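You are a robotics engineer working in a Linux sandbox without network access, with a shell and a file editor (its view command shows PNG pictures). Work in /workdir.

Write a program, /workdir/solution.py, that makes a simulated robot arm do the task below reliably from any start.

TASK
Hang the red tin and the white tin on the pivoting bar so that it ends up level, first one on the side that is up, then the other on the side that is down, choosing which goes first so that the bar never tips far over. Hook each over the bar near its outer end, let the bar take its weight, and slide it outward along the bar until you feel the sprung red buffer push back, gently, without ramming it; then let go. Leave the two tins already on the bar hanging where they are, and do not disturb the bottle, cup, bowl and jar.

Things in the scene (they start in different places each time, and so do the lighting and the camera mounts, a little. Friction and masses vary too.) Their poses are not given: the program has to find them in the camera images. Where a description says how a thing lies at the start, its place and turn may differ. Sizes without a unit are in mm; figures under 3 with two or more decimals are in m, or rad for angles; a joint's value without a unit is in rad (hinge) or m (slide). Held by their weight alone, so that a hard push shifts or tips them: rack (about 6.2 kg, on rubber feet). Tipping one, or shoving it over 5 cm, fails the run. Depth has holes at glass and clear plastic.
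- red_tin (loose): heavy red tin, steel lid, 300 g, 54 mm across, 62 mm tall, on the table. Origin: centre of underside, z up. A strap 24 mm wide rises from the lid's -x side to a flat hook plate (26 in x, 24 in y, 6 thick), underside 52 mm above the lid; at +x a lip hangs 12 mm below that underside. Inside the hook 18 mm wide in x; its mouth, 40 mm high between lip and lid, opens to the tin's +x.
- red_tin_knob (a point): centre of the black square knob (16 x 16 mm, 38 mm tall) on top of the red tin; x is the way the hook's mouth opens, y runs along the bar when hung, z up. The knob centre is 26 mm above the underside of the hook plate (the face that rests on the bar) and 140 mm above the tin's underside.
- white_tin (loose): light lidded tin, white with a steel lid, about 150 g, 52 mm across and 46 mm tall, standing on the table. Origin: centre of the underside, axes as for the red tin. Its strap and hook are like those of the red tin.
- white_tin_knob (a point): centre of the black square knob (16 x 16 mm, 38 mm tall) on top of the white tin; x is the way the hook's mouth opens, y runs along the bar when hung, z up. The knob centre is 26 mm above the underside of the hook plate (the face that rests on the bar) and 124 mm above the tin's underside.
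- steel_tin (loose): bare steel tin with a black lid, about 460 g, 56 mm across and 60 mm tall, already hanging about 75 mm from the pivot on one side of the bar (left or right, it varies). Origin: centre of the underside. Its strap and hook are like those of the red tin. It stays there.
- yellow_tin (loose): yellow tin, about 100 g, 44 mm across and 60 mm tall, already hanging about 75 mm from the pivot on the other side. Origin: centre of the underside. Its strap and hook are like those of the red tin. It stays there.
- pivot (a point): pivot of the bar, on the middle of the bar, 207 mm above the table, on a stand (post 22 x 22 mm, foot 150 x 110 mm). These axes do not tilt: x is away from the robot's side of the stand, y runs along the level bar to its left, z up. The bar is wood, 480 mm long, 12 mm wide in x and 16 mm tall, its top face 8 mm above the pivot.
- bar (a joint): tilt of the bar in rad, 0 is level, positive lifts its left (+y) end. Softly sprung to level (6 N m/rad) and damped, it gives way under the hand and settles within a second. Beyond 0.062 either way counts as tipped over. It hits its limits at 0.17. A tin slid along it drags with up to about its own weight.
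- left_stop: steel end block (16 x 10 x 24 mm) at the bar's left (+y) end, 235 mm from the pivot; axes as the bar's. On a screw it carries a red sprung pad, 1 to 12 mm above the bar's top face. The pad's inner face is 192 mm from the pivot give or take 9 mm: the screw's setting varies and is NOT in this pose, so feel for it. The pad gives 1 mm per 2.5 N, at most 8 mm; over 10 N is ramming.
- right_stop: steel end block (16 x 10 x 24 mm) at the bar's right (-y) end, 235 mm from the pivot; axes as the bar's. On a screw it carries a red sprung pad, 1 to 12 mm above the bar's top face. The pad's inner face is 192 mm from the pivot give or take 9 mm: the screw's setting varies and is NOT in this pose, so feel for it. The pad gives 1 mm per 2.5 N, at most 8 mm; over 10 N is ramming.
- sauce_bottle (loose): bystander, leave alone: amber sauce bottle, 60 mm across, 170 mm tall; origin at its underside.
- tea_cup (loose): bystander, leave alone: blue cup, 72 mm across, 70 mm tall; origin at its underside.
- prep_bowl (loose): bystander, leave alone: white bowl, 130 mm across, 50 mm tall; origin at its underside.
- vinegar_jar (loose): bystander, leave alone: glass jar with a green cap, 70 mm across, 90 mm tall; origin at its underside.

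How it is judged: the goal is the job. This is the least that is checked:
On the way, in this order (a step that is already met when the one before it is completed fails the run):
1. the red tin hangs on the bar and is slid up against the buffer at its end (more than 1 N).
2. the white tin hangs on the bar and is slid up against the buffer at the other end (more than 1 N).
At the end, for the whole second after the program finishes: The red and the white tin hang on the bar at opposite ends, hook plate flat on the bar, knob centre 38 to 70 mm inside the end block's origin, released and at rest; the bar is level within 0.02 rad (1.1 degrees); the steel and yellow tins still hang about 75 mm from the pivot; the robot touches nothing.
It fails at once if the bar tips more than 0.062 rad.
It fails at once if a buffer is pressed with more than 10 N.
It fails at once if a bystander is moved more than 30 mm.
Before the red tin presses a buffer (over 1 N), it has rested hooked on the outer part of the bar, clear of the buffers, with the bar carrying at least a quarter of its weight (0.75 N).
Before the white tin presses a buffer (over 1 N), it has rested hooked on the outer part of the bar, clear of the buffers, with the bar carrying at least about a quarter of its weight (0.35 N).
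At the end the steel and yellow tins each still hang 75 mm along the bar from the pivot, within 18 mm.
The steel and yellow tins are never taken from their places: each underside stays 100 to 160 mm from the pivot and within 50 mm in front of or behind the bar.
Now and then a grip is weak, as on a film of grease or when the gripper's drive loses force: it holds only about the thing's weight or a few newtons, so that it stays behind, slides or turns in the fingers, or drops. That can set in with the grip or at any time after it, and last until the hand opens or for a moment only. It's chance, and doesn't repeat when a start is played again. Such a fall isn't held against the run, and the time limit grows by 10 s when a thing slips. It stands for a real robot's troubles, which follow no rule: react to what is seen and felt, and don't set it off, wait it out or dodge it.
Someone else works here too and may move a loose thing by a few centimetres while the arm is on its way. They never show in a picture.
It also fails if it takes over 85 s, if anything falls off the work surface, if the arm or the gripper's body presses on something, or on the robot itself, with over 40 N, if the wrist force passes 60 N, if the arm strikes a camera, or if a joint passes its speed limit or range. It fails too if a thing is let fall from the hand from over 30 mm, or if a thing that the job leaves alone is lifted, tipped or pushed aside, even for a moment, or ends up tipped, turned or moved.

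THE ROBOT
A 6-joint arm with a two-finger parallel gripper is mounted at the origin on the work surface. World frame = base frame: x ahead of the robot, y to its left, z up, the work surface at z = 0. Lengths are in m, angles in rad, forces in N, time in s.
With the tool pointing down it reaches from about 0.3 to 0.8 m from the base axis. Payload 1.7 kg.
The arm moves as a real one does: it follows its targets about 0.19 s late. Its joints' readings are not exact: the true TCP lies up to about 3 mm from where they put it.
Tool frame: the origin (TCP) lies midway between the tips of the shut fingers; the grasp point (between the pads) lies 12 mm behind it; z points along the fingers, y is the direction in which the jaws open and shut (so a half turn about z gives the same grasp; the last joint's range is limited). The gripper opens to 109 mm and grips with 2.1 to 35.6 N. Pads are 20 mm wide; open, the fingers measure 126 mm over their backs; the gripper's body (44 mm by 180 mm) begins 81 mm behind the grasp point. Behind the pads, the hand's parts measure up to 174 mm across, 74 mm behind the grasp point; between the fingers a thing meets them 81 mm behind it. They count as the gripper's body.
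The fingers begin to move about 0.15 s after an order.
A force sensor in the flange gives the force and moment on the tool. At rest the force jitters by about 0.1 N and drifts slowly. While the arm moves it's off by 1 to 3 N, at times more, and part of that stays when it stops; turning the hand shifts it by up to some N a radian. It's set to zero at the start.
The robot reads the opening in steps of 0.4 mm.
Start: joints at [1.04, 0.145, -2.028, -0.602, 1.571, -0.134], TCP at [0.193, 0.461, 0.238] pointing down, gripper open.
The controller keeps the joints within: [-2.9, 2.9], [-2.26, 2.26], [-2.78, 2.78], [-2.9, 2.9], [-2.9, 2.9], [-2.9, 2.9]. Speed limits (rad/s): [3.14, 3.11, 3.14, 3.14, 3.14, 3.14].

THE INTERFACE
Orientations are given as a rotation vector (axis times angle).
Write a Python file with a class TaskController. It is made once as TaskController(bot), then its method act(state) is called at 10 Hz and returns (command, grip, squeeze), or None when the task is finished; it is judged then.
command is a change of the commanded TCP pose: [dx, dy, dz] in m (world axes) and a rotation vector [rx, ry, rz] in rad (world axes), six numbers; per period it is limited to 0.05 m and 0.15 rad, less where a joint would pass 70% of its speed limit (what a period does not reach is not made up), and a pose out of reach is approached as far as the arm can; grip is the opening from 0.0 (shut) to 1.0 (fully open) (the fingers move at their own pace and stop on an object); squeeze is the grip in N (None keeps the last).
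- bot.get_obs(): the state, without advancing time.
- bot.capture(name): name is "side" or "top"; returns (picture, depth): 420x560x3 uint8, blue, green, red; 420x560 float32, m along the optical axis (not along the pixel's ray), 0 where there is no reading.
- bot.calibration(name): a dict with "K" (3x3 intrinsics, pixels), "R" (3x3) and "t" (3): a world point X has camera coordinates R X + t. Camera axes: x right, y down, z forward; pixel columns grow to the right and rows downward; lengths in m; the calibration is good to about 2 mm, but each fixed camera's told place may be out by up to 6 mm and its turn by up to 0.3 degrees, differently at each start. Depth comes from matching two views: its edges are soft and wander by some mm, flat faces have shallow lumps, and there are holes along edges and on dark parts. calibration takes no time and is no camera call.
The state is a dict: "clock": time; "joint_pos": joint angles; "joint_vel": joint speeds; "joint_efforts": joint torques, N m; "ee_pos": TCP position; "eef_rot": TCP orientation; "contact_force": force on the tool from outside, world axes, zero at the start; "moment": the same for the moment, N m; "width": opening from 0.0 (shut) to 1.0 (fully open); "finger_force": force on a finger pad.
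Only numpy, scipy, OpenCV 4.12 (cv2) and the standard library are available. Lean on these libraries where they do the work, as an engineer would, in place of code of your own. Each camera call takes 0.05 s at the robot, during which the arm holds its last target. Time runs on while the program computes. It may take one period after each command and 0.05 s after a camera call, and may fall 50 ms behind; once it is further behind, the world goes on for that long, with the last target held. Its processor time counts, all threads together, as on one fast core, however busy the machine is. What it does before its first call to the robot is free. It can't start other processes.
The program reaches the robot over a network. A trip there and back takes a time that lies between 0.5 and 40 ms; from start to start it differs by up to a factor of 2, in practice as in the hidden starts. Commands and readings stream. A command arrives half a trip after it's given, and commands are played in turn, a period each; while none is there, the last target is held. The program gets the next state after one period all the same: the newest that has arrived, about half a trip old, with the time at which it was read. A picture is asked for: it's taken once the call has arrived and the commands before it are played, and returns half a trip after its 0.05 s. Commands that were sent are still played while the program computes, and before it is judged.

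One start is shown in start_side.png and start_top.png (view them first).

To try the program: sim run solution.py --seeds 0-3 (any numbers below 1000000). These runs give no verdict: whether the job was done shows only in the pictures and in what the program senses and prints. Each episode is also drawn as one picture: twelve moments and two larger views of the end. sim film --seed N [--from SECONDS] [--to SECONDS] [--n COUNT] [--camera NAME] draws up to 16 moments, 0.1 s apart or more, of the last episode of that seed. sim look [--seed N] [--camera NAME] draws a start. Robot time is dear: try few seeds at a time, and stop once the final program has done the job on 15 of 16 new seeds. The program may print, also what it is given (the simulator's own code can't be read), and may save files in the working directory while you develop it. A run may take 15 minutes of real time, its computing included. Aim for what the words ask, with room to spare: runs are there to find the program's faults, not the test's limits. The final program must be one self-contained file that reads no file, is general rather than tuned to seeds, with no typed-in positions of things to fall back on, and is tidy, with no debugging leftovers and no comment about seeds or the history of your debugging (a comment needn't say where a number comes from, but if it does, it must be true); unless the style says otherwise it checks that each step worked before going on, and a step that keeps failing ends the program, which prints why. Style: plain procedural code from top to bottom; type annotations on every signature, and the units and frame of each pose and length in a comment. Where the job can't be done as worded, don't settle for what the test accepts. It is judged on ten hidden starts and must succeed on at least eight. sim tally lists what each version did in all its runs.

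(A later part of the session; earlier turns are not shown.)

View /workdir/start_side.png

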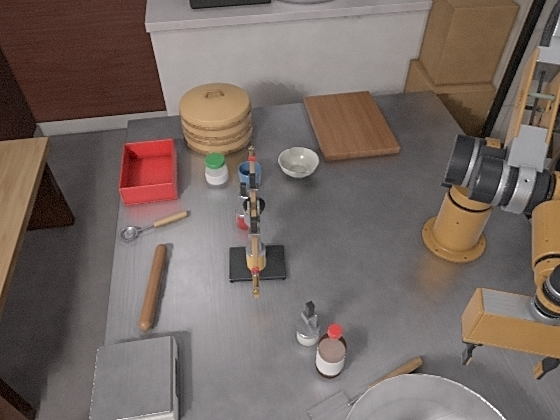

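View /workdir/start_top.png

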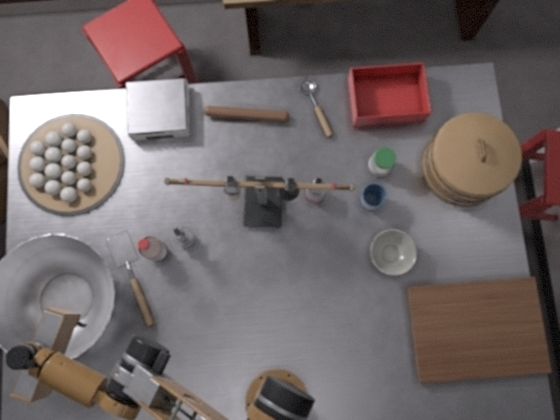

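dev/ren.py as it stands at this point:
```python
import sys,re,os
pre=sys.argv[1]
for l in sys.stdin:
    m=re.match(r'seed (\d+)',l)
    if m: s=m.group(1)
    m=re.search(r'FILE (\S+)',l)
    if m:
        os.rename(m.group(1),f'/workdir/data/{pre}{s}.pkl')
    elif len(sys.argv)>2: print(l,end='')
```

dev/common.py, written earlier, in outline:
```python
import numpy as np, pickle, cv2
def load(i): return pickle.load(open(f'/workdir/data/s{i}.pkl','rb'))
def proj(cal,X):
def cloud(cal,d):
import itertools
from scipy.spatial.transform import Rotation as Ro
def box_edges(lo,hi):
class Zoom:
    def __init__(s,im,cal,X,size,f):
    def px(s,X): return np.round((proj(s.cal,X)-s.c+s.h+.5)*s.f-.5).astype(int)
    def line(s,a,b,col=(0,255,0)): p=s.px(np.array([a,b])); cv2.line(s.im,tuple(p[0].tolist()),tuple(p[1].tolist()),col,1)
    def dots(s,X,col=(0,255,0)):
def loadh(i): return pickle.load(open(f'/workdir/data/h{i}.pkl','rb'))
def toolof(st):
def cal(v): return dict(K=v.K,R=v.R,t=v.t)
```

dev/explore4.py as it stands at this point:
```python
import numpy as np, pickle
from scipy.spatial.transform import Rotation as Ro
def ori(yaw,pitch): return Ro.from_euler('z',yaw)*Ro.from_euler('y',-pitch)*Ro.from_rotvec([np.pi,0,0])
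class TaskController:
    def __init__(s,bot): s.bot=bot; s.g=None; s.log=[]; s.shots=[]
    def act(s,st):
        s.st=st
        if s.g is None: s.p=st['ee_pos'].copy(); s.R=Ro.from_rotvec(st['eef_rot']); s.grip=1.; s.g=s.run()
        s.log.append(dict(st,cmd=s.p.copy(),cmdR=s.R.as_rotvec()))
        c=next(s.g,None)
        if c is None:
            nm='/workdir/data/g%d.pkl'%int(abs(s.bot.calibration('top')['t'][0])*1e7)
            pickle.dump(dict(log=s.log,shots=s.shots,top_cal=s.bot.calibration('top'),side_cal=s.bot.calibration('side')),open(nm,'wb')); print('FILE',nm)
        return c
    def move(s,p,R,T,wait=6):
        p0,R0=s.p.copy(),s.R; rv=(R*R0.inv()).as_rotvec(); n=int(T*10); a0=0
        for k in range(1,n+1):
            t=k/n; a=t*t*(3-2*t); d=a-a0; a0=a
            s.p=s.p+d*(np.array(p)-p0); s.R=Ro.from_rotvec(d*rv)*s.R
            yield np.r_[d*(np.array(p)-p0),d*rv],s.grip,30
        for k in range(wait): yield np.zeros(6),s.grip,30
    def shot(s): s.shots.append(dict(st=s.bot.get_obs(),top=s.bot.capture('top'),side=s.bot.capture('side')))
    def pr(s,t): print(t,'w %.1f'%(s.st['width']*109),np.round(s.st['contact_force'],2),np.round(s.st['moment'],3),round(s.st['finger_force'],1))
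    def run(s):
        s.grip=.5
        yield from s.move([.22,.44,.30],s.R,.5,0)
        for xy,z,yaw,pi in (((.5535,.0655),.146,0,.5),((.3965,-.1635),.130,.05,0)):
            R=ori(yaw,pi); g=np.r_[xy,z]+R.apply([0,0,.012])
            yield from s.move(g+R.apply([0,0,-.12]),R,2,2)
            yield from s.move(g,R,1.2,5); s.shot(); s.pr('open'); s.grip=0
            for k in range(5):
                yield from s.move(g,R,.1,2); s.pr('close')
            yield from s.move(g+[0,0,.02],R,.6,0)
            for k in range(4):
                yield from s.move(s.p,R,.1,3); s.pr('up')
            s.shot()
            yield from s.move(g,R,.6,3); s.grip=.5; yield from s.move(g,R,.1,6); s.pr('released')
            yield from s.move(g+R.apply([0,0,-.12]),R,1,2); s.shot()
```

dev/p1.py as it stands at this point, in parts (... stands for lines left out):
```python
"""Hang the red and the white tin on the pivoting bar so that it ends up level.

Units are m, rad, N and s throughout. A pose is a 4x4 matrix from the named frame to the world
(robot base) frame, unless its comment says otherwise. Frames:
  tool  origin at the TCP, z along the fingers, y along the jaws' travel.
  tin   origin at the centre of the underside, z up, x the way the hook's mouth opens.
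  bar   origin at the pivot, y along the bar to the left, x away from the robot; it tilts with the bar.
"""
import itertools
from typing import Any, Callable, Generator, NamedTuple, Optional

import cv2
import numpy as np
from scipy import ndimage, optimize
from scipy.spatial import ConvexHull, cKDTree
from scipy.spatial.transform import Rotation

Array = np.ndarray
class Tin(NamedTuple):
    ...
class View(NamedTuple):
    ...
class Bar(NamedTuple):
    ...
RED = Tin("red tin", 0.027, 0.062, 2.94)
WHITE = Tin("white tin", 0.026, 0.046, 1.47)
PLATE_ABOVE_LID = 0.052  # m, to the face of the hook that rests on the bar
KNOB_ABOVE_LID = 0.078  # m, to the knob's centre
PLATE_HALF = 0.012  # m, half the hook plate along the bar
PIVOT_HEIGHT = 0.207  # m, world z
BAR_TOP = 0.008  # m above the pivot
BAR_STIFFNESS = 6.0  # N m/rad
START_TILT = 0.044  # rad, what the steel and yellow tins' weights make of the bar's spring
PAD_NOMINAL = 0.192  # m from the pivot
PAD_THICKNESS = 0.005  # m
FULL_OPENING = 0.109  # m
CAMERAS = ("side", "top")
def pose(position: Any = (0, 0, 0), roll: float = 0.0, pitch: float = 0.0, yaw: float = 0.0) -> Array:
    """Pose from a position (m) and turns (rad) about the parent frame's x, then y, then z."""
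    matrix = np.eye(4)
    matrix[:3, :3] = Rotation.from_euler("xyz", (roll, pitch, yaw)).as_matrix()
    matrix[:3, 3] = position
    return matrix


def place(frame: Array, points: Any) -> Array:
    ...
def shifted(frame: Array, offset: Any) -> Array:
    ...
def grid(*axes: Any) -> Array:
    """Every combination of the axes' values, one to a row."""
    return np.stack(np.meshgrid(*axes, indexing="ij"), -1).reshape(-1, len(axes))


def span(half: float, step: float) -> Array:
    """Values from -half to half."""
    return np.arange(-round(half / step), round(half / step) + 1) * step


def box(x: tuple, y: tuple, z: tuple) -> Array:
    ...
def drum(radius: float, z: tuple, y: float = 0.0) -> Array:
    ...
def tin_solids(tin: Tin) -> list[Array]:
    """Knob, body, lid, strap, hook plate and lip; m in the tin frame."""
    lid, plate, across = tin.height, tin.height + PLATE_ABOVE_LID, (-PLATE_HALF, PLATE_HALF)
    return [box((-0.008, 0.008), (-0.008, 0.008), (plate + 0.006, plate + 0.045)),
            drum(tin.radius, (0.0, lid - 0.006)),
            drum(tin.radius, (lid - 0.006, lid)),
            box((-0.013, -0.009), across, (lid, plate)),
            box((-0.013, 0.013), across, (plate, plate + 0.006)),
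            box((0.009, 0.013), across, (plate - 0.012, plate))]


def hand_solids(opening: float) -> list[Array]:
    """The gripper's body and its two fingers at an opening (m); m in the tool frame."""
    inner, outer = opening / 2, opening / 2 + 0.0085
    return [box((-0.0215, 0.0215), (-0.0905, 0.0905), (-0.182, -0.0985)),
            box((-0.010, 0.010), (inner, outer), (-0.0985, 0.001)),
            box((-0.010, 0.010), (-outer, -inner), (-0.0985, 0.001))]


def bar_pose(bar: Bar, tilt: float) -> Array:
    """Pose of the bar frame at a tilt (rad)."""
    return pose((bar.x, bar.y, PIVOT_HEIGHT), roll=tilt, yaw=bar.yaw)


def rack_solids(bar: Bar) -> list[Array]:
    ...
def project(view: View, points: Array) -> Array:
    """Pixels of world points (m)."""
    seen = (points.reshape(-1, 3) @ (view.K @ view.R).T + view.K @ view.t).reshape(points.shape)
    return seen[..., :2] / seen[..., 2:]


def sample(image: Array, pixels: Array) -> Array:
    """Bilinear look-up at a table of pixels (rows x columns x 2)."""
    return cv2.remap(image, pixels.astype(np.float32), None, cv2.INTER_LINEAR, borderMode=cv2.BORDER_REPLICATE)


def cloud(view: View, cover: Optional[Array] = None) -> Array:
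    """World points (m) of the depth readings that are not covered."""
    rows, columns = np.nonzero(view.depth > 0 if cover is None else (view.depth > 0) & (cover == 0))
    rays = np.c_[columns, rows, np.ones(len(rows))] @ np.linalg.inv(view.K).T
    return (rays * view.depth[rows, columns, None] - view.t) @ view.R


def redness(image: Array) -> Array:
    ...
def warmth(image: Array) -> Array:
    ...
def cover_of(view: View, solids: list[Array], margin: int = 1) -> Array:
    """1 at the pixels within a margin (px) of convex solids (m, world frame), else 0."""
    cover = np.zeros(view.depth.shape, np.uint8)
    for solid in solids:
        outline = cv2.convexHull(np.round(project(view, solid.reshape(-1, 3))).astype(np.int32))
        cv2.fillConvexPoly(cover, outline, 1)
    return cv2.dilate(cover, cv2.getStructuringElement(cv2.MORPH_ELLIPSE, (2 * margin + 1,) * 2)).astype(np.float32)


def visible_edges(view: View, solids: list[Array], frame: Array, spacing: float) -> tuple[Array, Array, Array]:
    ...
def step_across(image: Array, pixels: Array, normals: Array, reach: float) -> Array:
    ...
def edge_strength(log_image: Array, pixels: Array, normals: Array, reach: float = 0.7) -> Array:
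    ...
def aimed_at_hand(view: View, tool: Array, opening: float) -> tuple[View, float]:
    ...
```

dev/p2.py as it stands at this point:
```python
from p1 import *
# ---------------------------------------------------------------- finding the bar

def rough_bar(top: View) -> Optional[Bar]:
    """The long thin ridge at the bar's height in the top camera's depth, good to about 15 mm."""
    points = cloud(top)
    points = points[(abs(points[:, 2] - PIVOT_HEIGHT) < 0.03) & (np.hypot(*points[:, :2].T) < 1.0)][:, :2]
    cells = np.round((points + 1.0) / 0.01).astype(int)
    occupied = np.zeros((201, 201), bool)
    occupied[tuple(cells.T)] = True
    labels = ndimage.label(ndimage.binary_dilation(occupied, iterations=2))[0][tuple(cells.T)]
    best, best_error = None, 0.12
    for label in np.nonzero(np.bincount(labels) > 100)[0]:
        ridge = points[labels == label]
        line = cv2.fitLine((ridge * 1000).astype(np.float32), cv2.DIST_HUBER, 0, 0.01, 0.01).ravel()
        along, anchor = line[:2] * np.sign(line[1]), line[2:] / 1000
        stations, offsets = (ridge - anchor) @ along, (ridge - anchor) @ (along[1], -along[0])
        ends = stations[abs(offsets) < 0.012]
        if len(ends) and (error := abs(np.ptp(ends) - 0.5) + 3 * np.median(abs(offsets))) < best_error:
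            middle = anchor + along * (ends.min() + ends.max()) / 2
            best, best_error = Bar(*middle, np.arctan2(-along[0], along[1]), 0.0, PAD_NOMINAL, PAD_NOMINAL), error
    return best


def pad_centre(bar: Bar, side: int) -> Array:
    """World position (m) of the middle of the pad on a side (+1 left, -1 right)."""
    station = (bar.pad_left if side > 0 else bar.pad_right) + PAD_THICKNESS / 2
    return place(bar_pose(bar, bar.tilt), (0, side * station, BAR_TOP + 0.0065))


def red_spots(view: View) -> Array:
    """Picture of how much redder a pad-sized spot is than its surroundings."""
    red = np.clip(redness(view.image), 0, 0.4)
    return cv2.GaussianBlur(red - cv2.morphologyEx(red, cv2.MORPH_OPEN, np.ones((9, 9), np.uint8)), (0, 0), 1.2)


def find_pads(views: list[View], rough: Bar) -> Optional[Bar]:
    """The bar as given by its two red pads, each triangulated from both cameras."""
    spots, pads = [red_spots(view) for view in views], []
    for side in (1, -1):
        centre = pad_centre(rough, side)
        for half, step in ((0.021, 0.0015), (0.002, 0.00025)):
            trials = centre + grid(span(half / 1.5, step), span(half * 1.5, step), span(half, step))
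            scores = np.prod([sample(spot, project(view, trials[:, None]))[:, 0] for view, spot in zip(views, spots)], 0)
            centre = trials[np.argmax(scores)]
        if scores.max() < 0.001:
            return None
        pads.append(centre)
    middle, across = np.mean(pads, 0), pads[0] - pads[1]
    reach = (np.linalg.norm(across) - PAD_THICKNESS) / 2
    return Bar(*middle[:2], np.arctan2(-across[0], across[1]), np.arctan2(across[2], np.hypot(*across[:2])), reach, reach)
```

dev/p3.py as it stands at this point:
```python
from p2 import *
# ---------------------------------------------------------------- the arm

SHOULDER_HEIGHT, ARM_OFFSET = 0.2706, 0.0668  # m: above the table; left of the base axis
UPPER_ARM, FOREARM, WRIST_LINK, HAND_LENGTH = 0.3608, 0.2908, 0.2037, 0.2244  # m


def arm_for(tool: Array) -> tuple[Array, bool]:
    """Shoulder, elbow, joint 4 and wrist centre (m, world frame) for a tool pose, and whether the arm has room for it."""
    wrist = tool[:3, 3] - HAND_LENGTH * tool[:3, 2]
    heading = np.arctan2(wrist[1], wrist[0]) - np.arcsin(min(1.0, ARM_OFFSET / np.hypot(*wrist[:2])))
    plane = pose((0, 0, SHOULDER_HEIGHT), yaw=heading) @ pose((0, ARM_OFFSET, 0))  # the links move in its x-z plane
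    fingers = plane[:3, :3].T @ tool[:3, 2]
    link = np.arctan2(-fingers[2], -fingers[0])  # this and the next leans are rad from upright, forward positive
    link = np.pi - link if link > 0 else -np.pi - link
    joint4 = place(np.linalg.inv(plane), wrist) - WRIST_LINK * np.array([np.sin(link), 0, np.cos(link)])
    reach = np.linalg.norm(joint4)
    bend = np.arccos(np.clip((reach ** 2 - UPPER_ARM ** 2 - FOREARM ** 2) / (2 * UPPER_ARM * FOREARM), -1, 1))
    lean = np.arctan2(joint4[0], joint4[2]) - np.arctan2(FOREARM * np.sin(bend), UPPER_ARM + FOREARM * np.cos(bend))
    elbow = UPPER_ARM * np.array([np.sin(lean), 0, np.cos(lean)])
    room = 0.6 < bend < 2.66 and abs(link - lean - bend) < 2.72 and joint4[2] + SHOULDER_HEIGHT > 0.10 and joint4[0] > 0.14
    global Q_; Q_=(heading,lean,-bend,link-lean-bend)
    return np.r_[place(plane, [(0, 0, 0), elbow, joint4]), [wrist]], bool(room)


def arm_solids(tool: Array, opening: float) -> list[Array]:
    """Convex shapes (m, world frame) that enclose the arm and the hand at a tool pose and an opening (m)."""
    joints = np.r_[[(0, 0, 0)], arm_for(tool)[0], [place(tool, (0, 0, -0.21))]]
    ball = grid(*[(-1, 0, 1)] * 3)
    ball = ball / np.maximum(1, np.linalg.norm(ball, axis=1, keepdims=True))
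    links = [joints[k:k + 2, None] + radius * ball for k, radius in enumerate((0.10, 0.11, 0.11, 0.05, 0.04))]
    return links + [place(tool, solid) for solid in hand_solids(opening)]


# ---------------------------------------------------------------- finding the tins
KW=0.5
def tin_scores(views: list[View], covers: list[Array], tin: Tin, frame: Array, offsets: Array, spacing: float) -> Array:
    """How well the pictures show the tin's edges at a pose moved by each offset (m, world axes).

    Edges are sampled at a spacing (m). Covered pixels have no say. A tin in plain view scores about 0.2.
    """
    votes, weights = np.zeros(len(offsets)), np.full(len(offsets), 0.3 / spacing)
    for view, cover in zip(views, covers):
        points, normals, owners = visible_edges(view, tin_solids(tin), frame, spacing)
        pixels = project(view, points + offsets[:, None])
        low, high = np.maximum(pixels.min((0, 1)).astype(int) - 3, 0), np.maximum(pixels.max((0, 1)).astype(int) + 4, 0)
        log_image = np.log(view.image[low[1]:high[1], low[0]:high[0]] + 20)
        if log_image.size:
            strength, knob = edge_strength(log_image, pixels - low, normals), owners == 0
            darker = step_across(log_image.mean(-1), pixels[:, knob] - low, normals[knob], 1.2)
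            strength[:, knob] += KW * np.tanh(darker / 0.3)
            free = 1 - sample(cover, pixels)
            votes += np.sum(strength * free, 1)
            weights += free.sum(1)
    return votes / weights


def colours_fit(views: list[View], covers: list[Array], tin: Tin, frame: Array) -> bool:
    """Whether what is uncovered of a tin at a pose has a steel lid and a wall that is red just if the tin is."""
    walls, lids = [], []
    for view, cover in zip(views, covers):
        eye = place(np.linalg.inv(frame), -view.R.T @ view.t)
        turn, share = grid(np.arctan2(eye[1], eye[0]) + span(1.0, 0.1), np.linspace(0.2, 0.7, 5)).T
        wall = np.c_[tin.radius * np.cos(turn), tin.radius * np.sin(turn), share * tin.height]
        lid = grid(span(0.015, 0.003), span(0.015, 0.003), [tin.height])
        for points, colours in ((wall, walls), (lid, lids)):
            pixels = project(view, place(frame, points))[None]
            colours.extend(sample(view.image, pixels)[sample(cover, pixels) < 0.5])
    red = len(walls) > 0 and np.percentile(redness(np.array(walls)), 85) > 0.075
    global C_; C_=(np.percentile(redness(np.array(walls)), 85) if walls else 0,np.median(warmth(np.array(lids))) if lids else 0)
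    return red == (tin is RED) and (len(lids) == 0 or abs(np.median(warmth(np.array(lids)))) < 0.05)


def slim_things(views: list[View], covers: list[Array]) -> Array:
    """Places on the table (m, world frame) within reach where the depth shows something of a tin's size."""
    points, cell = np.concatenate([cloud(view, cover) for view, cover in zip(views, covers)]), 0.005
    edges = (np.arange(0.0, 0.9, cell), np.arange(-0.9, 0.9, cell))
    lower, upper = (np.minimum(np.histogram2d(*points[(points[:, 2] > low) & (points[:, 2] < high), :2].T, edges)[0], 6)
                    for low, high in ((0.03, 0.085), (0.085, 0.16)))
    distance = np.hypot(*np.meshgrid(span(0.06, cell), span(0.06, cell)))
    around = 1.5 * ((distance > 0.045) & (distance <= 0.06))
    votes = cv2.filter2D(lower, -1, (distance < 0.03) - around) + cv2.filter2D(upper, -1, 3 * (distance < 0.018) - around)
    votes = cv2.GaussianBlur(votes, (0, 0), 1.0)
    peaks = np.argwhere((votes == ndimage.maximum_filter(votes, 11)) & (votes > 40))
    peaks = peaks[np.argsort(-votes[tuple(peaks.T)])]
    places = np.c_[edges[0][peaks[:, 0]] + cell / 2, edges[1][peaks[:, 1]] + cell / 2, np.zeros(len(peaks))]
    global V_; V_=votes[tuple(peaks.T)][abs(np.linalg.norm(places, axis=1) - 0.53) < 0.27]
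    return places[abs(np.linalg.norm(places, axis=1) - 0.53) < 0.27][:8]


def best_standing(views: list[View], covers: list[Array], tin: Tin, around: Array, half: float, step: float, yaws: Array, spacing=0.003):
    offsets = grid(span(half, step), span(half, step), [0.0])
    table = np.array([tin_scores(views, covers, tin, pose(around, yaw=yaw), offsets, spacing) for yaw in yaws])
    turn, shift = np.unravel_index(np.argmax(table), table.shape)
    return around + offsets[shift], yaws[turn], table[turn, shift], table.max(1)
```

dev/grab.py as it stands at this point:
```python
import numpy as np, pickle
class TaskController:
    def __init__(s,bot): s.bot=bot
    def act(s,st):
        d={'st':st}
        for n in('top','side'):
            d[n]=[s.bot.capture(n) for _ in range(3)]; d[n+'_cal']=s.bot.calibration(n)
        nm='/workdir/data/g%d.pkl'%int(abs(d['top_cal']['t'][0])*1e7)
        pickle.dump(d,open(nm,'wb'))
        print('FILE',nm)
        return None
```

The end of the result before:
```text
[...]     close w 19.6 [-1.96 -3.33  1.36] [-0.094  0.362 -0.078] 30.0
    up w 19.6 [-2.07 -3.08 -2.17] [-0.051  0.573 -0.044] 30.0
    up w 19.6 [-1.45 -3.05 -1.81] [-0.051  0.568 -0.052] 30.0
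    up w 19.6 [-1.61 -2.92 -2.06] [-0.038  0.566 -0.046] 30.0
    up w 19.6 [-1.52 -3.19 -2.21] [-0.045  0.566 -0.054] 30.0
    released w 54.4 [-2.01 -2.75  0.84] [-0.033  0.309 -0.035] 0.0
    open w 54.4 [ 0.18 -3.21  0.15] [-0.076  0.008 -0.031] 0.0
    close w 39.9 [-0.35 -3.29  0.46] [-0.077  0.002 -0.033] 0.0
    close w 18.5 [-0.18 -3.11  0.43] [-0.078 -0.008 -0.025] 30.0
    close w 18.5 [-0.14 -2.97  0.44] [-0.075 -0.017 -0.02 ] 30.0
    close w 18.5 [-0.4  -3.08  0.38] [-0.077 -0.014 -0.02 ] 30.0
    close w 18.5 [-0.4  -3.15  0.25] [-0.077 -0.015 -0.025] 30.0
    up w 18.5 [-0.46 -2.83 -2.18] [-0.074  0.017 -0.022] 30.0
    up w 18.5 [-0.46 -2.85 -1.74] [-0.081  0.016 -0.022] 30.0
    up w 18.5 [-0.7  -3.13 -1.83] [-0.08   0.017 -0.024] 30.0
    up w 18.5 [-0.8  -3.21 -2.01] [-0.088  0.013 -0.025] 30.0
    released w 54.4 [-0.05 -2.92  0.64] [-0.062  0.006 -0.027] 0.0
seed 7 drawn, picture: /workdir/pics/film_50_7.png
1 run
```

```bash
cd /workdir; python3 - <<'E'
s=open('dev/explore4.py').read()
s=s[:s.index('    def run(s):')].replace('s.grip,30','s.grip,s.sq')+'''    def run(s):
        s.grip=.5; s.sq=30
        yield from s.move([.22,.44,.30],s.R,.5,0)
        for xy,z,yaw,pi,sq in (((.5535,.0655),.146,0,.5,30),((.3965,-.1635),.130,.05,0,4)):
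            R=ori(yaw,pi); g=np.r_[xy,z]+R.apply([0,0,.012]); s.sq=sq
            yield from s.move(g+R.apply([0,0,-.12]),R,1.6,0)
            yield from s.move(g,R,1.,4); s.shot()
            for k in range(4):
                s.grip=0; W=[]
                for j in range(7 if k==0 else 4):
                    yield from s.move(g,R,.1,0); W.append(round(s.st['width']*109,1))
                s.grip=.24
                for j in range(3):
                    yield from s.move(g,R,.1,0); W.append(round(s.st['width']*109,1))
                print(W)
            s.grip=.5
            yield from s.move(g,R,.1,2)
            yield from s.move(g+R.apply([0,0,-.12]),R,1,2); s.shot()
'''
open('dev/explore4.py','w').write(s)
E
sim run dev/explore4.py --seeds 7 | python3 dev/ren.py kk v
cd dev; cat > t7.py <<'E'
from common import *
from p3 import *
T=[]
for f in('k7','kk7'):
  h=pickle.load(open(f'../data/{f}.pkl','rb')); t=[]
  for s in h['shots']:
    c=h['side_cal']; v=View(c['K'],c['R'],c['t'],s['side'][0].astype(np.float32),s['side'][1]); tool=toolof(s['st'])
    X=np.array([.5535,.0655,.11]) if tool[0,3]>.45 else np.array([.3965,-.1635,.11])
    t.append(Zoom(v.image,c,X,(45,81),7).im)
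  while len(t)<6: t.append(t[0]*0)
  T.append(np.hstack(t))
cv2.imwrite('a.png',np.vstack(T))
E
python3 t7.py
```

View /workdir/dev/a.png

```text
seed 7: ran (17.57 s)
  peaks (forces smoothed over 0.04 s; joint_speed as a share of its limit): {'wrist_N': 1.08, 'joint_speed': 0.44}
  printed:
    [54.4, 52.9, 39.9, 24.4, 19.6, 19.6, 19.6, 19.6, 21.4, 25.5]
    [26.3, 24.4, 19.6, 19.6, 19.6, 21.4, 25.5]
    [26.3, 24.4, 19.6, 19.6, 19.6, 21.4, 25.5]
    [26.3, 24.4, 19.6, 19.6, 19.6, 21.4, 25.5]
    [54.4, 52.9, 39.9, 24.4, 19.2, 19.2, 19.2, 19.2, 21.1, 25.5]
    [26.3, 24.4, 19.2, 19.2, 16.3, 17.7, 25.1]
    [25.9, 24.4, 15.9, 15.9, 15.9, 17.7, 25.1]
    [25.9, 24.4, 15.9, 15.9, 15.9, 17.7, 25.1]
seed 7 drawn, picture: /workdir/pics/film_51_7.png
1 run
```

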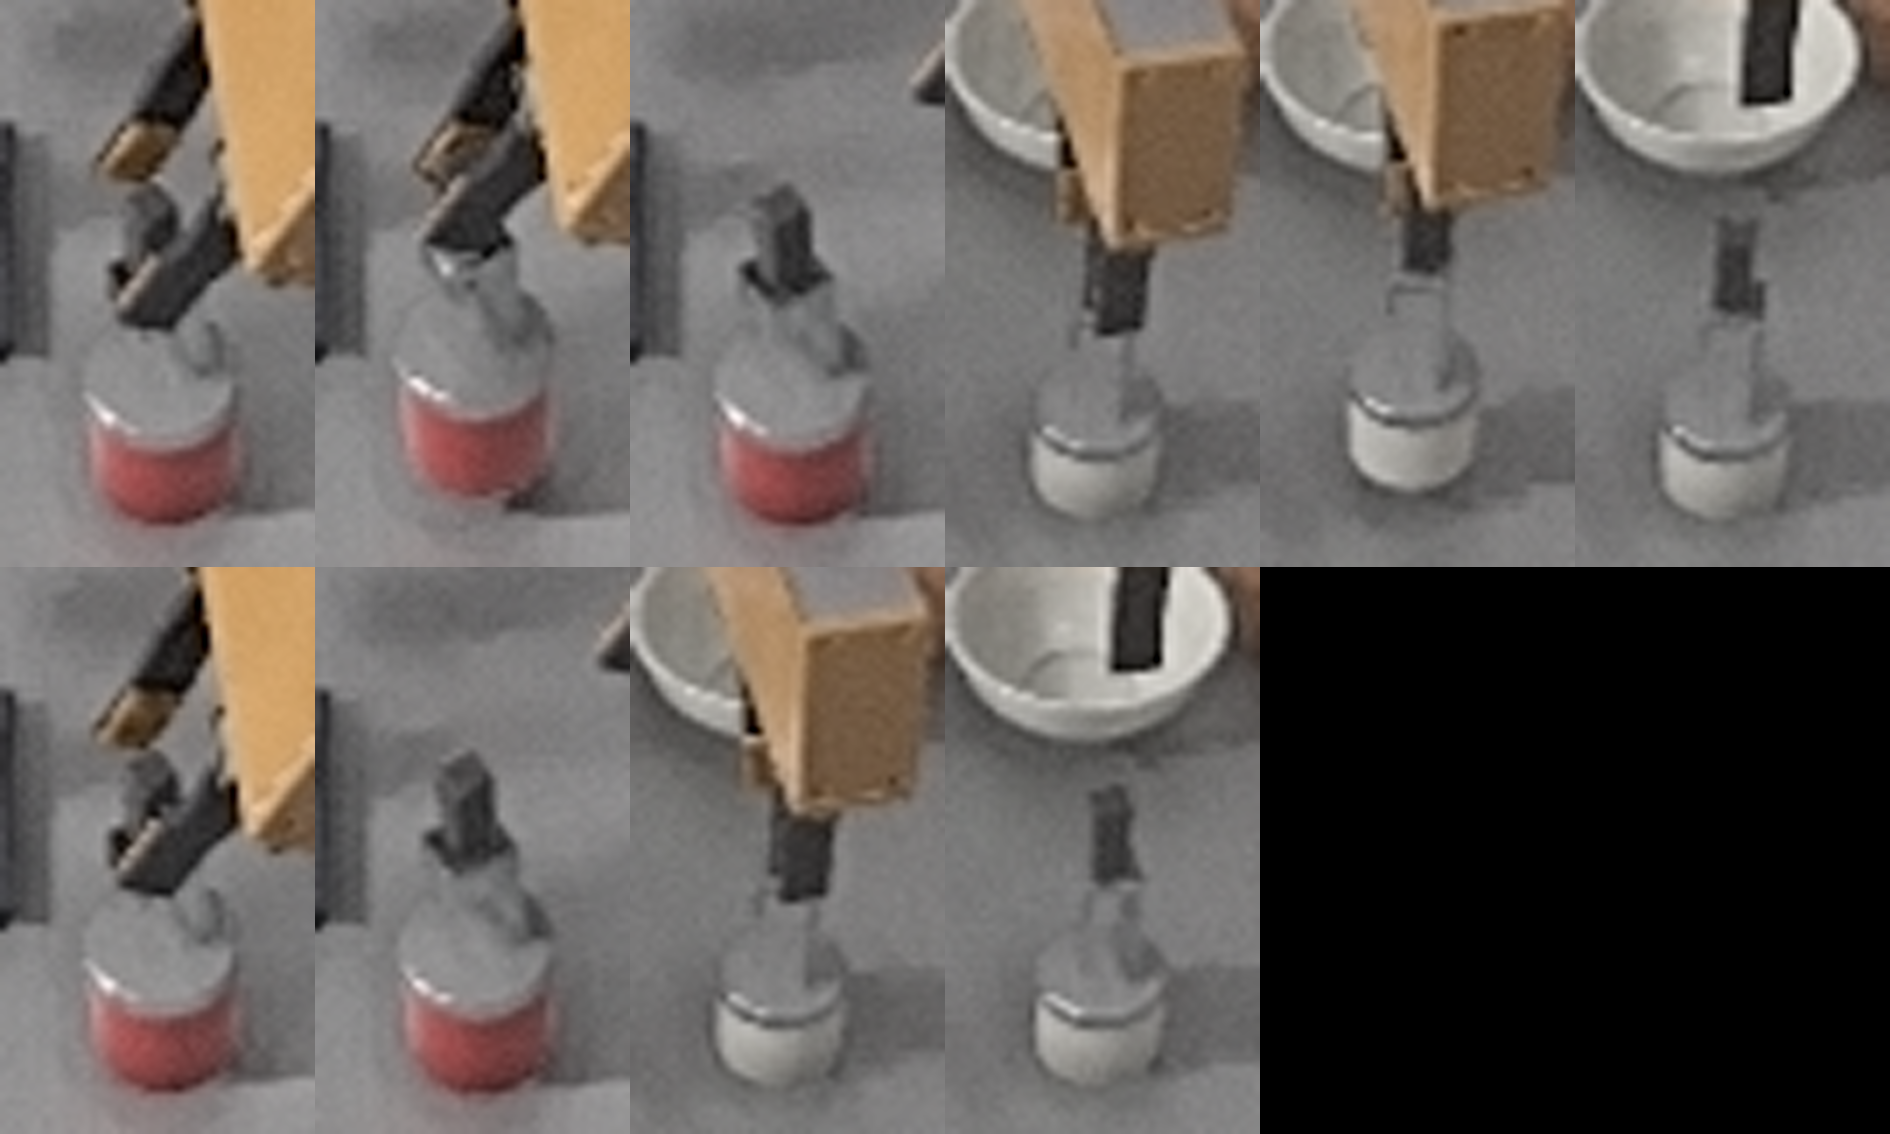

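```bash
cd /workdir; cat > solution.py <<'E'
"""Hang the red and the white tin on the pivoting bar so that it ends up level.

The heavy red tin goes first, on the side that is up: that swings the bar just as far the other
way, and the white tin on the opposite end then brings it level.

Units are m, rad, N and s throughout. A pose is a 4x4 matrix from the named frame to the world
(robot base) frame, unless its comment says otherwise. Frames:
  tool  origin at the TCP, z along the fingers, y along the jaws' travel.
  tin   origin at the centre of the underside, z up, x the way the hook's mouth opens.
  bar   origin at the pivot, y along the bar to the left, x away from the robot; tilts with the bar.
A side of the bar is +1 (left) or -1 (right). A station is a distance from the pivot along the bar.
"""
import itertools
from dataclasses import dataclass, field
from typing import Any, Callable, Generator, NamedTuple, Optional

import cv2
import numpy as np
from scipy import ndimage
from scipy.spatial import ConvexHull, cKDTree
from scipy.spatial.transform import Rotation

Array = np.ndarray
Command = tuple[Array, float, float]  # change of the TCP pose (m and rad, world axes), grip, squeeze (N)
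Steps = Generator[Command, None, Any]  # a piece of the job, yielding one command a period


class Tin(NamedTuple):
    name: str
    radius: float  # m
    height: float  # m, underside to lid
    weight: float  # N


class View(NamedTuple):
    K: Array  # px, intrinsics
    R: Array  # world to camera axes
    t: Array  # m, world origin in the camera frame
    image: Array  # blue, green, red
    depth: Array  # m along the optical axis, 0 where unknown


class Bar(NamedTuple):
    x: float  # m, pivot in the world frame
    y: float  # m, pivot in the world frame
    yaw: float  # rad about world z
    tilt: float  # rad, positive lifts the left end
    pad: float  # m, station of the pads' inner faces


class Obstacles(NamedTuple):
    hulls: list[Array]  # outward face planes (m, world frame) of each known thing
    clutter: cKDTree  # m, world frame: points that fill everything else on the table


@dataclass
class Job:
    bot: Any
    state: dict
    target: Array  # commanded tool pose
    opening: float  # m, commanded
    squeeze: float  # N, commanded
    views: list[View] = field(default_factory=list)  # the latest pictures, with corrected calibrations
    first_views: list[View] = field(default_factory=list)  # taken with the arm out of the way
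    first_bar: Optional[Bar] = None  # the bar as first_views show it
    bar: Optional[Bar] = None  # the bar now
    clutter: Optional[cKDTree] = None  # m, world frame
    standing: dict[Tin, Array] = field(default_factory=dict)  # poses of the tins on the table
    hung: dict[Tin, Array] = field(default_factory=dict)  # poses, in the bar frame, of the tins hung so far
    held: Optional[Tin] = None
    hold: Optional[Array] = None  # tool pose in the held tin's frame


class Setback(Exception):
    """A step did not work, and may be tried again."""


class Failure(Exception):
    """The job cannot go on."""


RED = Tin("red tin", 0.027, 0.062, 2.94)
WHITE = Tin("white tin", 0.026, 0.046, 1.47)
PLATE_ABOVE_LID = 0.052  # m, to the face of the hook that rests on the bar
PLATE_HALF = 0.012  # m, half the hook plate along the bar
GRASP_ABOVE_LID = 0.084  # m, a little above the knob's centre so that the fingertips clear the buffer
KNOB_WIDTH = 0.016  # m

PIVOT_HEIGHT = 0.207  # m, world z
BAR_TOP = 0.008  # m, bar frame z
BAR_STIFFNESS = 6.0  # N m/rad
START_TILT = 0.044  # rad, from the steel and yellow tins' weights on the bar's spring
PAD_STATION = 0.192  # m, nominal
PAD_THICKNESS = 0.005  # m
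PAD_STIFFNESS = 2500.0  # N/m

SHOULDER_HEIGHT, ARM_OFFSET = 0.2706, 0.0668  # m: above the table; left of the base axis
UPPER_ARM, FOREARM, WRIST_LINK, HAND_LENGTH = 0.3608, 0.2908, 0.2037, 0.2244  # m
SENSOR_BEHIND_TCP, GRASP_BEHIND_TCP = 0.189, 0.012  # m along tool z
FULL_OPENING, WORK_OPENING, RELEASE_OPENING = 0.109, 0.050, 0.036  # m
LIGHT_SQUEEZE, FIRM_SQUEEZE = 6.0, 32.0  # N
PERIOD = 0.1  # s
CAMERAS = ("side", "top")

HOVER = 0.06  # m back along tool z from a grasp
CARRY_HEIGHT = 0.02  # m, tin's underside above the table
ENTRY_GAP = 0.042  # m, tin's axis in front of the bar before hooking
ENTRY_LIFT = 0.024  # m, hook plate above the bar, which centres the bar in the hook's mouth
SLIDE_LENGTH = 0.022  # m between hook and pad where the tin is first hung
BUFFER_PUSH = 1.8  # N above the sliding drag at which the slide stops
ATTEMPTS = 4


# ---------------------------------------------------------------- geometry

def pose(position: Any = (0, 0, 0), roll: float = 0.0, pitch: float = 0.0, yaw: float = 0.0) -> Array:
    """Pose from a position (m) and turns (rad) about the parent frame's x, then y, then z."""
    matrix = np.eye(4)
    matrix[:3, 3] = position
    if roll or pitch or yaw:
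        matrix[:3, :3] = Rotation.from_euler("xyz", (roll, pitch, yaw)).as_matrix()
    return matrix


def place(frame: Array, points: Any) -> Array:
    """Points (m) given in a frame, expressed in that frame's parent."""
    return np.asarray(points) @ frame[:3, :3].T + frame[:3, 3]


def yaw_of(frame: Array) -> float:
    """Heading (rad about world z) of a pose's x axis."""
    return float(np.arctan2(frame[1, 0], frame[0, 0]))


def change(start: Array, goal: Array) -> Array:
    """Shift (m) and rotation vector (rad), in world axes, from one pose to another."""
    return np.r_[goal[:3, 3] - start[:3, 3], cv2.Rodrigues(goal[:3, :3] @ start[:3, :3].T)[0].ravel()]


def between(start: Array, goal: Array, shares: Array) -> list[Array]:
    """Poses at shares of the straight way from one pose to another."""
    frames = []
    for part in shares[:, None] * change(start, goal):
        frames.append(pose(start[:3, 3] + part[:3]))
        frames[-1][:3, :3] = cv2.Rodrigues(part[3:])[0] @ start[:3, :3]
    return frames


def grid(*axes: Any) -> Array:
    """Every combination of the axes' values, one to a row."""
    return np.stack(np.meshgrid(*axes, indexing="ij"), -1).reshape(-1, len(axes))


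def span(half: float, step: float) -> Array:
    """Values from -half to half."""
    return np.arange(-round(half / step), round(half / step) + 1) * step


# ---------------------------------------------------------------- shapes of the things and the robot

def box(x: tuple, y: tuple, z: tuple) -> Array:
    """Upright prism (lower ring, upper ring of corners) from its ranges; m in the owner's frame."""
    ring = [(x[0], y[0]), (x[1], y[0]), (x[1], y[1]), (x[0], y[1])]
    return np.array([[(*corner, level) for corner in ring] for level in z])


def drum(radius: float, z: tuple, y: float = 0.0) -> Array:
    """Upright cylinder as a prism (lower ring, upper ring of corners); m in the owner's frame."""
    turn = np.linspace(0, 2 * np.pi, 24, endpoint=False)
    return np.array([np.c_[radius * np.cos(turn), y + radius * np.sin(turn), np.full(24, level)] for level in z])


def tin_solids(tin: Tin) -> list[Array]:
    """Knob, body, lid, strap, hook plate and lip; m in the tin frame."""
    lid, plate, across = tin.height, tin.height + PLATE_ABOVE_LID, (-PLATE_HALF, PLATE_HALF)
    return [box((-0.008, 0.008), (-0.008, 0.008), (plate + 0.006, plate + 0.045)),
            drum(tin.radius, (0.0, lid - 0.006)),
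            drum(tin.radius, (lid - 0.006, lid)),
            box((-0.013, -0.009), across, (lid, plate)),
            box((-0.013, 0.013), across, (plate, plate + 0.006)),
            box((0.009, 0.013), across, (plate - 0.012, plate))]


def tin_hulls(tin: Tin, frame: Array) -> list[Array]:
    """Body and hook of a tin at a pose, as two convex solids; m in the world frame."""
    hook = box((-0.013, 0.013), (-PLATE_HALF, PLATE_HALF), (tin.height, tin.height + PLATE_ABOVE_LID + 0.045))
    return [place(frame, drum(tin.radius, (0.0, tin.height))), place(frame, hook)]


def bar_pose(bar: Bar, tilt: float) -> Array:
    """Pose of the bar frame at a tilt (rad)."""
    return pose((bar.x, bar.y, PIVOT_HEIGHT), roll=tilt, yaw=bar.yaw)


def on_bar(tin: Tin, side: int, station: float, lift: float = 0.0, gap: float = 0.0) -> Array:
    """Pose in the bar frame of a tin hung at a station (m), then lifted (m) and drawn toward the robot (m)."""
    return pose((-gap, side * station, BAR_TOP + lift - tin.height - PLATE_ABOVE_LID))


def rack_solids(bar: Bar) -> list[Array]:
    """Foot, post, bar, end stops and the two tins that hang there from the start; m in the world frame."""
    stand = [box((-0.075, 0.075), (-0.055, 0.055), (-PIVOT_HEIGHT, -0.190)),
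             box((-0.016, 0.016), (-0.013, 0.013), (-0.190, 0.014))]
    tilting = [box((-0.006, 0.006), (-0.240, 0.240), (-BAR_TOP, BAR_TOP))]
    for side in (1, -1):
        tilting += [box((-0.008, 0.008), (side * bar.pad, side * 0.255), (BAR_TOP, 0.024)),
                    drum(0.028, (-0.104, -0.044), side * 0.075),
                    box((-0.013, 0.013), (side * 0.063, side * 0.087), (-0.044, 0.014)),
                    box((-0.009, 0.009), (side * 0.066, side * 0.084), (0.014, 0.053))]
    return [place(bar_pose(bar, 0.0), s) for s in stand] + [place(bar_pose(bar, bar.tilt), s) for s in tilting]


def hand_solids(opening: float) -> list[Array]:
    """The gripper's body and its two fingers at an opening (m); m in the tool frame."""
    inner, outer = opening / 2, opening / 2 + 0.0085
    return [box((-0.0215, 0.0215), (-0.0905, 0.0905), (-0.182, -0.0985)),
            box((-0.010, 0.010), (inner, outer), (-0.0985, 0.001)),
            box((-0.010, 0.010), (-outer, -inner), (-0.0985, 0.001))]


def arm_at(tool: Array) -> tuple[Array, Array]:
    """Shoulder, elbow, fourth joint and wrist (m, world frame), and the first four joint angles, for a tool pose."""
    wrist = tool[:3, 3] - HAND_LENGTH * tool[:3, 2]
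    radial = np.sqrt(max(wrist[:2] @ wrist[:2] - ARM_OFFSET ** 2, 0.0))
    heading = np.arctan2(wrist[1], wrist[0]) - np.arctan2(ARM_OFFSET, radial)
    ahead, left = np.array([np.cos(heading), np.sin(heading), 0]), np.array([-np.sin(heading), np.cos(heading), 0])
    link = np.arctan2(-tool[2, 2], tool[:3, 2] @ ahead)  # rad forward from upright, as is lean
    out, up = radial - WRIST_LINK * np.sin(link), wrist[2] - SHOULDER_HEIGHT - WRIST_LINK * np.cos(link)
    bend = np.arccos(np.clip((out ** 2 + up ** 2 - UPPER_ARM ** 2 - FOREARM ** 2) / (2 * UPPER_ARM * FOREARM), -1, 1))
    lean = np.arctan2(out, up) - np.arctan2(FOREARM * np.sin(bend), UPPER_ARM + FOREARM * np.cos(bend))
    in_plane = np.array([(0, 0), (UPPER_ARM * np.sin(lean), UPPER_ARM * np.cos(lean)), (out, up)])
    joints = in_plane @ np.array([ahead, (0, 0, 1)]) + ARM_OFFSET * left + (0, 0, SHOULDER_HEIGHT)
    return np.r_[joints, [wrist]], np.array([heading, lean, -bend, link - lean - bend])


def arm_solids(tool: Array, opening: float) -> list[Array]:
    """Convex solids (m, world frame) that enclose the arm and the hand at a tool pose and an opening (m)."""
    joints = np.r_[[(0, 0, 0)], arm_at(tool)[0], [place(tool, (0, 0, -0.21))]]
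    ball = grid(*[(-1, 0, 1)] * 3)
    ball = ball / np.maximum(1, np.linalg.norm(ball, axis=1, keepdims=True))
    links = [joints[k:k + 2, None] + radius * ball for k, radius in enumerate((0.10, 0.11, 0.11, 0.05, 0.04))]
    return links + [place(tool, solid) for solid in hand_solids(opening)]


def grasp_on(tin: Tin, lean: float, twist: float = 0.0) -> Array:
    """Tool pose in the tin frame that holds the knob, the hand leaning (rad) to the strap's side and twisted (rad)."""
    knob = pose((0, 0, tin.height + GRASP_ABOVE_LID), roll=np.pi, pitch=-lean, yaw=twist)
    return knob @ pose((0, 0, GRASP_BEHIND_TCP))


def backed_off(tool: Array) -> Array:
    """The tool pose drawn back along the fingers until they are clear of the knob."""
    return tool @ pose((0, 0, -HOVER))


# ---------------------------------------------------------------- reading pictures

def project(view: View, points: Array) -> Array:
    """Pixels of world points (m)."""
    seen = (points.reshape(-1, 3) @ (view.K @ view.R).T + view.K @ view.t).reshape(points.shape)
    return seen[..., :2] / seen[..., 2:]


def sample(image: Array, pixels: Array) -> Array:
    """Bilinear look-up at a table of pixels (rows x columns x 2)."""
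    return cv2.remap(image, pixels.astype(np.float32), None, cv2.INTER_LINEAR, borderMode=cv2.BORDER_REPLICATE)


def cloud(view: View, cover: Any = 0) -> Array:
    """World points (m) of the depth readings that are not covered."""
    rows, columns = np.nonzero((view.depth > 0) & (cover == 0))
    rays = np.c_[columns, rows, np.ones(len(rows))] @ np.linalg.inv(view.K).T
    return (rays * view.depth[rows, columns, None] - view.t) @ view.R


def redness(image: Array) -> Array:
    """0.1 to 0.4 on red things; about 0 on grey, wood and the orange of the robot."""
    blue, green, red = np.moveaxis(image, -1, 0)
    return (red - 2 * green + blue) / (red + green + blue + 30)


def warmth(image: Array) -> Array:
    """About 0.2 on wood and the orange of the robot; about 0 on grey."""
    blue, green, red = np.moveaxis(image, -1, 0)
    return (red - blue) / (red + green + blue + 30)


def cover_of(view: View, solids: list[Array], margin: int = 1) -> Array:
    """1 at the pixels within a margin (px) of convex solids (m, world frame), else 0."""
    cover = np.zeros(view.depth.shape, np.uint8)
    for solid in solids:
        cv2.fillConvexPoly(cover, cv2.convexHull(np.round(project(view, solid.reshape(-1, 3))).astype(np.int32)), 1)
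    return cv2.dilate(cover, cv2.getStructuringElement(cv2.MORPH_ELLIPSE, (2 * margin + 1,) * 2)).astype(np.float32)


def visible_edges(view: View, solids: list[Array], frame: Array, spacing: float) -> tuple[Array, Array, Array]:
    """Points (m, world frame) at a spacing (m) along the edges that the camera sees of prisms given in a frame.

    Also returns each point's unit normal in the picture, pointing away from its prism, and that prism's index.
    """
    eye = place(np.linalg.inv(frame), -view.R.T @ view.t)  # m, the prisms' frame
    points, tangents, owners, faces = [], [], [], []
    for index, solid in enumerate(solids):
        ring, following = solid[0], np.roll(solid, -1, 1)
        outward = np.cross(following[0] - ring, (0, 0, 1))
        outward *= np.sign((ring[0] - ring.mean(0)) @ outward[0]) / np.linalg.norm(outward, axis=1, keepdims=True)
        faces.append((np.r_[outward, [(0, 0, -1), (0, 0, 1)]], np.r_[ring, solid[:, 0]]))
        facing = np.sum((eye - ring) * outward, 1) > 0
        upright = (facing != np.roll(facing, 1)) | (len(ring) == 4)  # of a cylinder only the outline shows
        starts = np.r_[solid.reshape(-1, 3), ring[upright]]
        sides = np.r_[following.reshape(-1, 3), solid[1][upright]] - starts
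        counts = np.maximum(1, np.round(np.linalg.norm(sides, axis=1) / spacing)).astype(int)
        edge = np.repeat(np.arange(len(counts)), counts)
        share = (np.arange(len(edge)) - (np.cumsum(counts) - counts)[edge] + 0.5) / counts[edge]
        points.append(starts[edge] + share[:, None] * sides[edge])
        tangents.append(sides[edge] / counts[edge, None])
        owners.append(np.full(len(edge), index))
    points, tangents, owners = map(np.concatenate, (points, tangents, owners))
    seen = np.ones(len(points), bool)
    for normals, anchors in faces:  # the line of sight is cut where it runs inside all the faces of a prism
        slope = (eye - points) @ normals.T
        crossing = (np.sum(anchors * normals, 1) - 2e-4 - points @ normals.T) / np.where(slope == 0, 1e-12, slope)
        seen &= np.where(slope < 0, crossing, 0).max(1, initial=0) >= np.where(slope >= 0, crossing, 1).min(1)
    world, owners = place(frame, points[seen]), owners[seen]
    pixels = project(view, world)
    normals = (project(view, place(frame, (points + tangents)[seen])) - pixels)[:, ::-1] * (1, -1)
    centres = project(view, place(frame, [solid.mean((0, 1)) for solid in solids]))
    normals *= np.where(np.sum((pixels - centres[owners]) * normals, 1) < 0, -1, 1)[:, None]
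    return world, normals / (np.linalg.norm(normals, axis=1, keepdims=True) + 1e-9), owners


def step_across(image: Array, pixels: Array, normals: Array, reach: float) -> Array:
    """The value a reach (px) outside of each edge pixel, less the value as far inside."""
    return sample(image, pixels + reach * normals) - sample(image, pixels - reach * normals)


def edge_strength(log_image: Array, pixels: Array, normals: Array, reach: float = 0.7) -> Array:
    """-1 to 1: how much more the colour changes across each edge pixel than along it, over a reach (px)."""
    across, along = (np.sqrt(np.square(step_across(log_image, pixels, way, reach)) @ np.full(3, 1 / 3, np.float32))
                     for way in (normals, normals[:, ::-1] * (1, -1)))
    return (across - along) / (across + along + 0.15)


def aimed_at_hand(view: View, tool: Array, opening: float, search: float, gain: float) -> View:
    """The view, turned so that the hand shows where the robot reports it (tool pose; opening in m).

    The hand is sought within a search range (px), and the gain is the share of the error that is taken out.
    """
    points, normals, owners = visible_edges(view, hand_solids(opening), tool, 0.004)
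    straight = (owners == 0) | (place(np.linalg.inv(tool), points)[:, 2] > -0.03)  # the fingers bend behind the pads
    points, normals, owners = points[straight], normals[straight], owners[straight]
    pixels, body = project(view, points), cover_of(view, [place(tool, hand_solids(opening)[0])], 0)
    outline = (owners == 0) & (sample(body, (pixels + 2 * normals)[None])[0] < 0.5)
    log_image, orange, shift = np.log(view.image + 20), warmth(view.image), np.zeros(2)  # shift in px
    for half, step, reach in ((search, 1.0, 1.2), (1, 0.125, 0.8)):
        shifts = shift + grid(span(half, step), span(half, step))
        moved = pixels + shifts[:, None]
        scores = np.mean(edge_strength(log_image, moved, normals, reach)
                         - 0.5 * outline * np.tanh(step_across(orange, moved, normals, reach) / 0.15), 1)
        shift = shifts[np.argmax(scores)]
    if scores.max() < 0.17:
        return view
    centre = np.r_[project(view, points.mean(0)), 1]
    rays = np.linalg.solve(view.K, np.c_[centre + np.r_[gain * shift, 0], centre]).T
    turn = Rotation.align_vectors(rays[:1], rays[1:])[0].as_matrix()
    return view._replace(R=turn @ view.R, t=turn @ view.t)


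# ---------------------------------------------------------------- finding the bar

def rough_bar(top: View) -> Bar:
    """The long thin ridge at the bar's height in the top camera's depth, good to about 15 mm."""
    points = cloud(top)
    points = points[(abs(points[:, 2] - PIVOT_HEIGHT) < 0.03) & (np.hypot(*points[:, :2].T) < 1.0)][:, :2]
    cells = tuple(np.round((points + 1.0) / 0.01).astype(int).T)
    occupied = np.zeros((201, 201), bool)
    occupied[cells] = True
    labels = ndimage.label(ndimage.binary_dilation(occupied, iterations=2))[0][cells]
    best, least_error = None, 0.15  # m
    for label in np.nonzero(np.bincount(labels) > 100)[0]:
        ridge = points[labels == label]
        line = cv2.fitLine((ridge * 1000).astype(np.float32), cv2.DIST_HUBER, 0, 0.01, 0.01).ravel().astype(float)
        along, anchor = line[:2] * np.sign(line[1]), line[2:] / 1000
        offsets = abs((ridge - anchor) @ (along[1], -along[0]))
        stations = ((ridge - anchor) @ along)[offsets < 0.012]
        if len(stations) and (error := abs(np.ptp(stations) - 0.5) + 3 * np.median(offsets)) < least_error:
            middle = anchor + along * (stations.min() + stations.max()) / 2
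            best, least_error = Bar(*middle, np.arctan2(-along[0], along[1]), 0.0, PAD_STATION), error
    if best is None:
        raise Failure("the bar is not in sight")
    return best


def find_bar(views: list[View]) -> Bar:
    """The bar at the start, from its two red pads triangulated in both cameras; the pivot is put midway."""
    rough, spots, pads = rough_bar(views[1]), [], []
    for view in views:
        red = np.clip(redness(view.image), 0, 0.4)
        spots.append(cv2.GaussianBlur(cv2.morphologyEx(red, cv2.MORPH_TOPHAT, np.ones((9, 9), np.uint8)), (0, 0), 1.2))
    for side in (1, -1):
        centre = place(bar_pose(rough, 0.0), (0, side * (PAD_STATION + PAD_THICKNESS / 2), BAR_TOP + 0.0065))
        for half, step in (((0.014, 0.036, 0.018), 0.002), ((0.002, 0.002, 0.002), 0.00025)):
            trials = centre + grid(*(span(reach, step) for reach in half))
            scores = np.prod([sample(spot, project(view, trials[:, None])) for view, spot in zip(views, spots)], 0)
            centre = trials[np.argmax(scores)]
        pads.append(centre)
    middle, across = np.mean(pads, 0), pads[0] - pads[1]
    station, tilt = (np.linalg.norm(across) - PAD_THICKNESS) / 2, across[2] / np.linalg.norm(across)
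    if abs(station - PAD_STATION) > 0.015 or abs(tilt) < START_TILT / 4:
        raise Failure("the bar's pads are not where they should be, or it is unclear which end is up")
    return Bar(*middle[:2], np.arctan2(-across[0], across[1]), np.sign(tilt) * START_TILT, station)


def bar_offset(view: View, bar: Bar, side: int) -> float:
    """How far (m, along bar x) the wood of one end lies from where the bar is thought to be."""
    wood = box((-0.006, 0.006), (side * 0.11, side * (bar.pad - 0.01)), (-BAR_TOP, BAR_TOP))
    frame, shifts = bar_pose(bar, bar.tilt), span(0.005, 0.00025)
    points, normals, _ = visible_edges(view, [wood], frame, 0.002)
    lengthwise = abs(normals[:, 0]) > 0.8
    pixels = project(view, points[lengthwise] + shifts[:, None, None] * frame[:3, 0])
    scores = edge_strength(np.log(view.image + 20), pixels, normals[lengthwise]).mean(1)
    return float(shifts[np.argmax(scores)])


def bar_tilt(job: Job, hiding: list[Array]) -> float:
    """The tilt (rad) at which the bar's ends, where solids (m, world frame) do not hide them, match the first pictures."""
    bar, tilts = job.first_bar, span(0.1, 0.001)
    ends = np.concatenate([grid(span(0.005, 0.00125), side * np.arange(bar.pad - 0.015, 0.258, 0.001), [0.016])
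                           for side in (1, -1)])  # m, bar frame
    trials = np.array([place(bar_pose(bar, tilt), ends) for tilt in tilts])
    costs = np.zeros(len(tilts))
    for first, view in zip(job.first_views, job.views):
        then = sample(first.image, project(first, place(bar_pose(bar, bar.tilt), ends))[None])
        pixels = project(first, trials)
        now, free = sample(view.image, pixels), 1 - sample(cover_of(view, hiding, 2), pixels)
        mismatch = (((redness(now) - redness(then)) / 0.05) ** 2 + ((warmth(now) - warmth(then)) / 0.05) ** 2
                    + (np.log((now.mean(-1) + 20) / (then.mean(-1) + 20)) / 0.4) ** 2)
        costs += np.sum(free * (mismatch / (mismatch + 1) - 0.4), 1)
    return float(tilts[np.argmin(costs)])


# ---------------------------------------------------------------- finding the tins

def tin_scores(views: list[View], covers: list[Array], tin: Tin, frame: Array, offsets: Array) -> Array:
    """How well the pictures show the tin's edges at a pose moved by each offset (m, world axes).

    Covered pixels have no say. A tin in plain view scores about 0.2.
    """
    votes, weights = np.zeros(len(offsets)), np.full(len(offsets), 80.0)
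    for view, cover in zip(views, covers):
        points, normals, owners = visible_edges(view, tin_solids(tin), frame, 0.0035)
        pixels = project(view, points + offsets[:, None])
        low, high = np.maximum([pixels.min((0, 1)) - 3, pixels.max((0, 1)) + 4], 0).astype(int)
        log_image = np.log(view.image[low[1]:high[1], low[0]:high[0]] + 20)
        if log_image.size:
            strength, knob = edge_strength(log_image, pixels - low, normals), owners == 0
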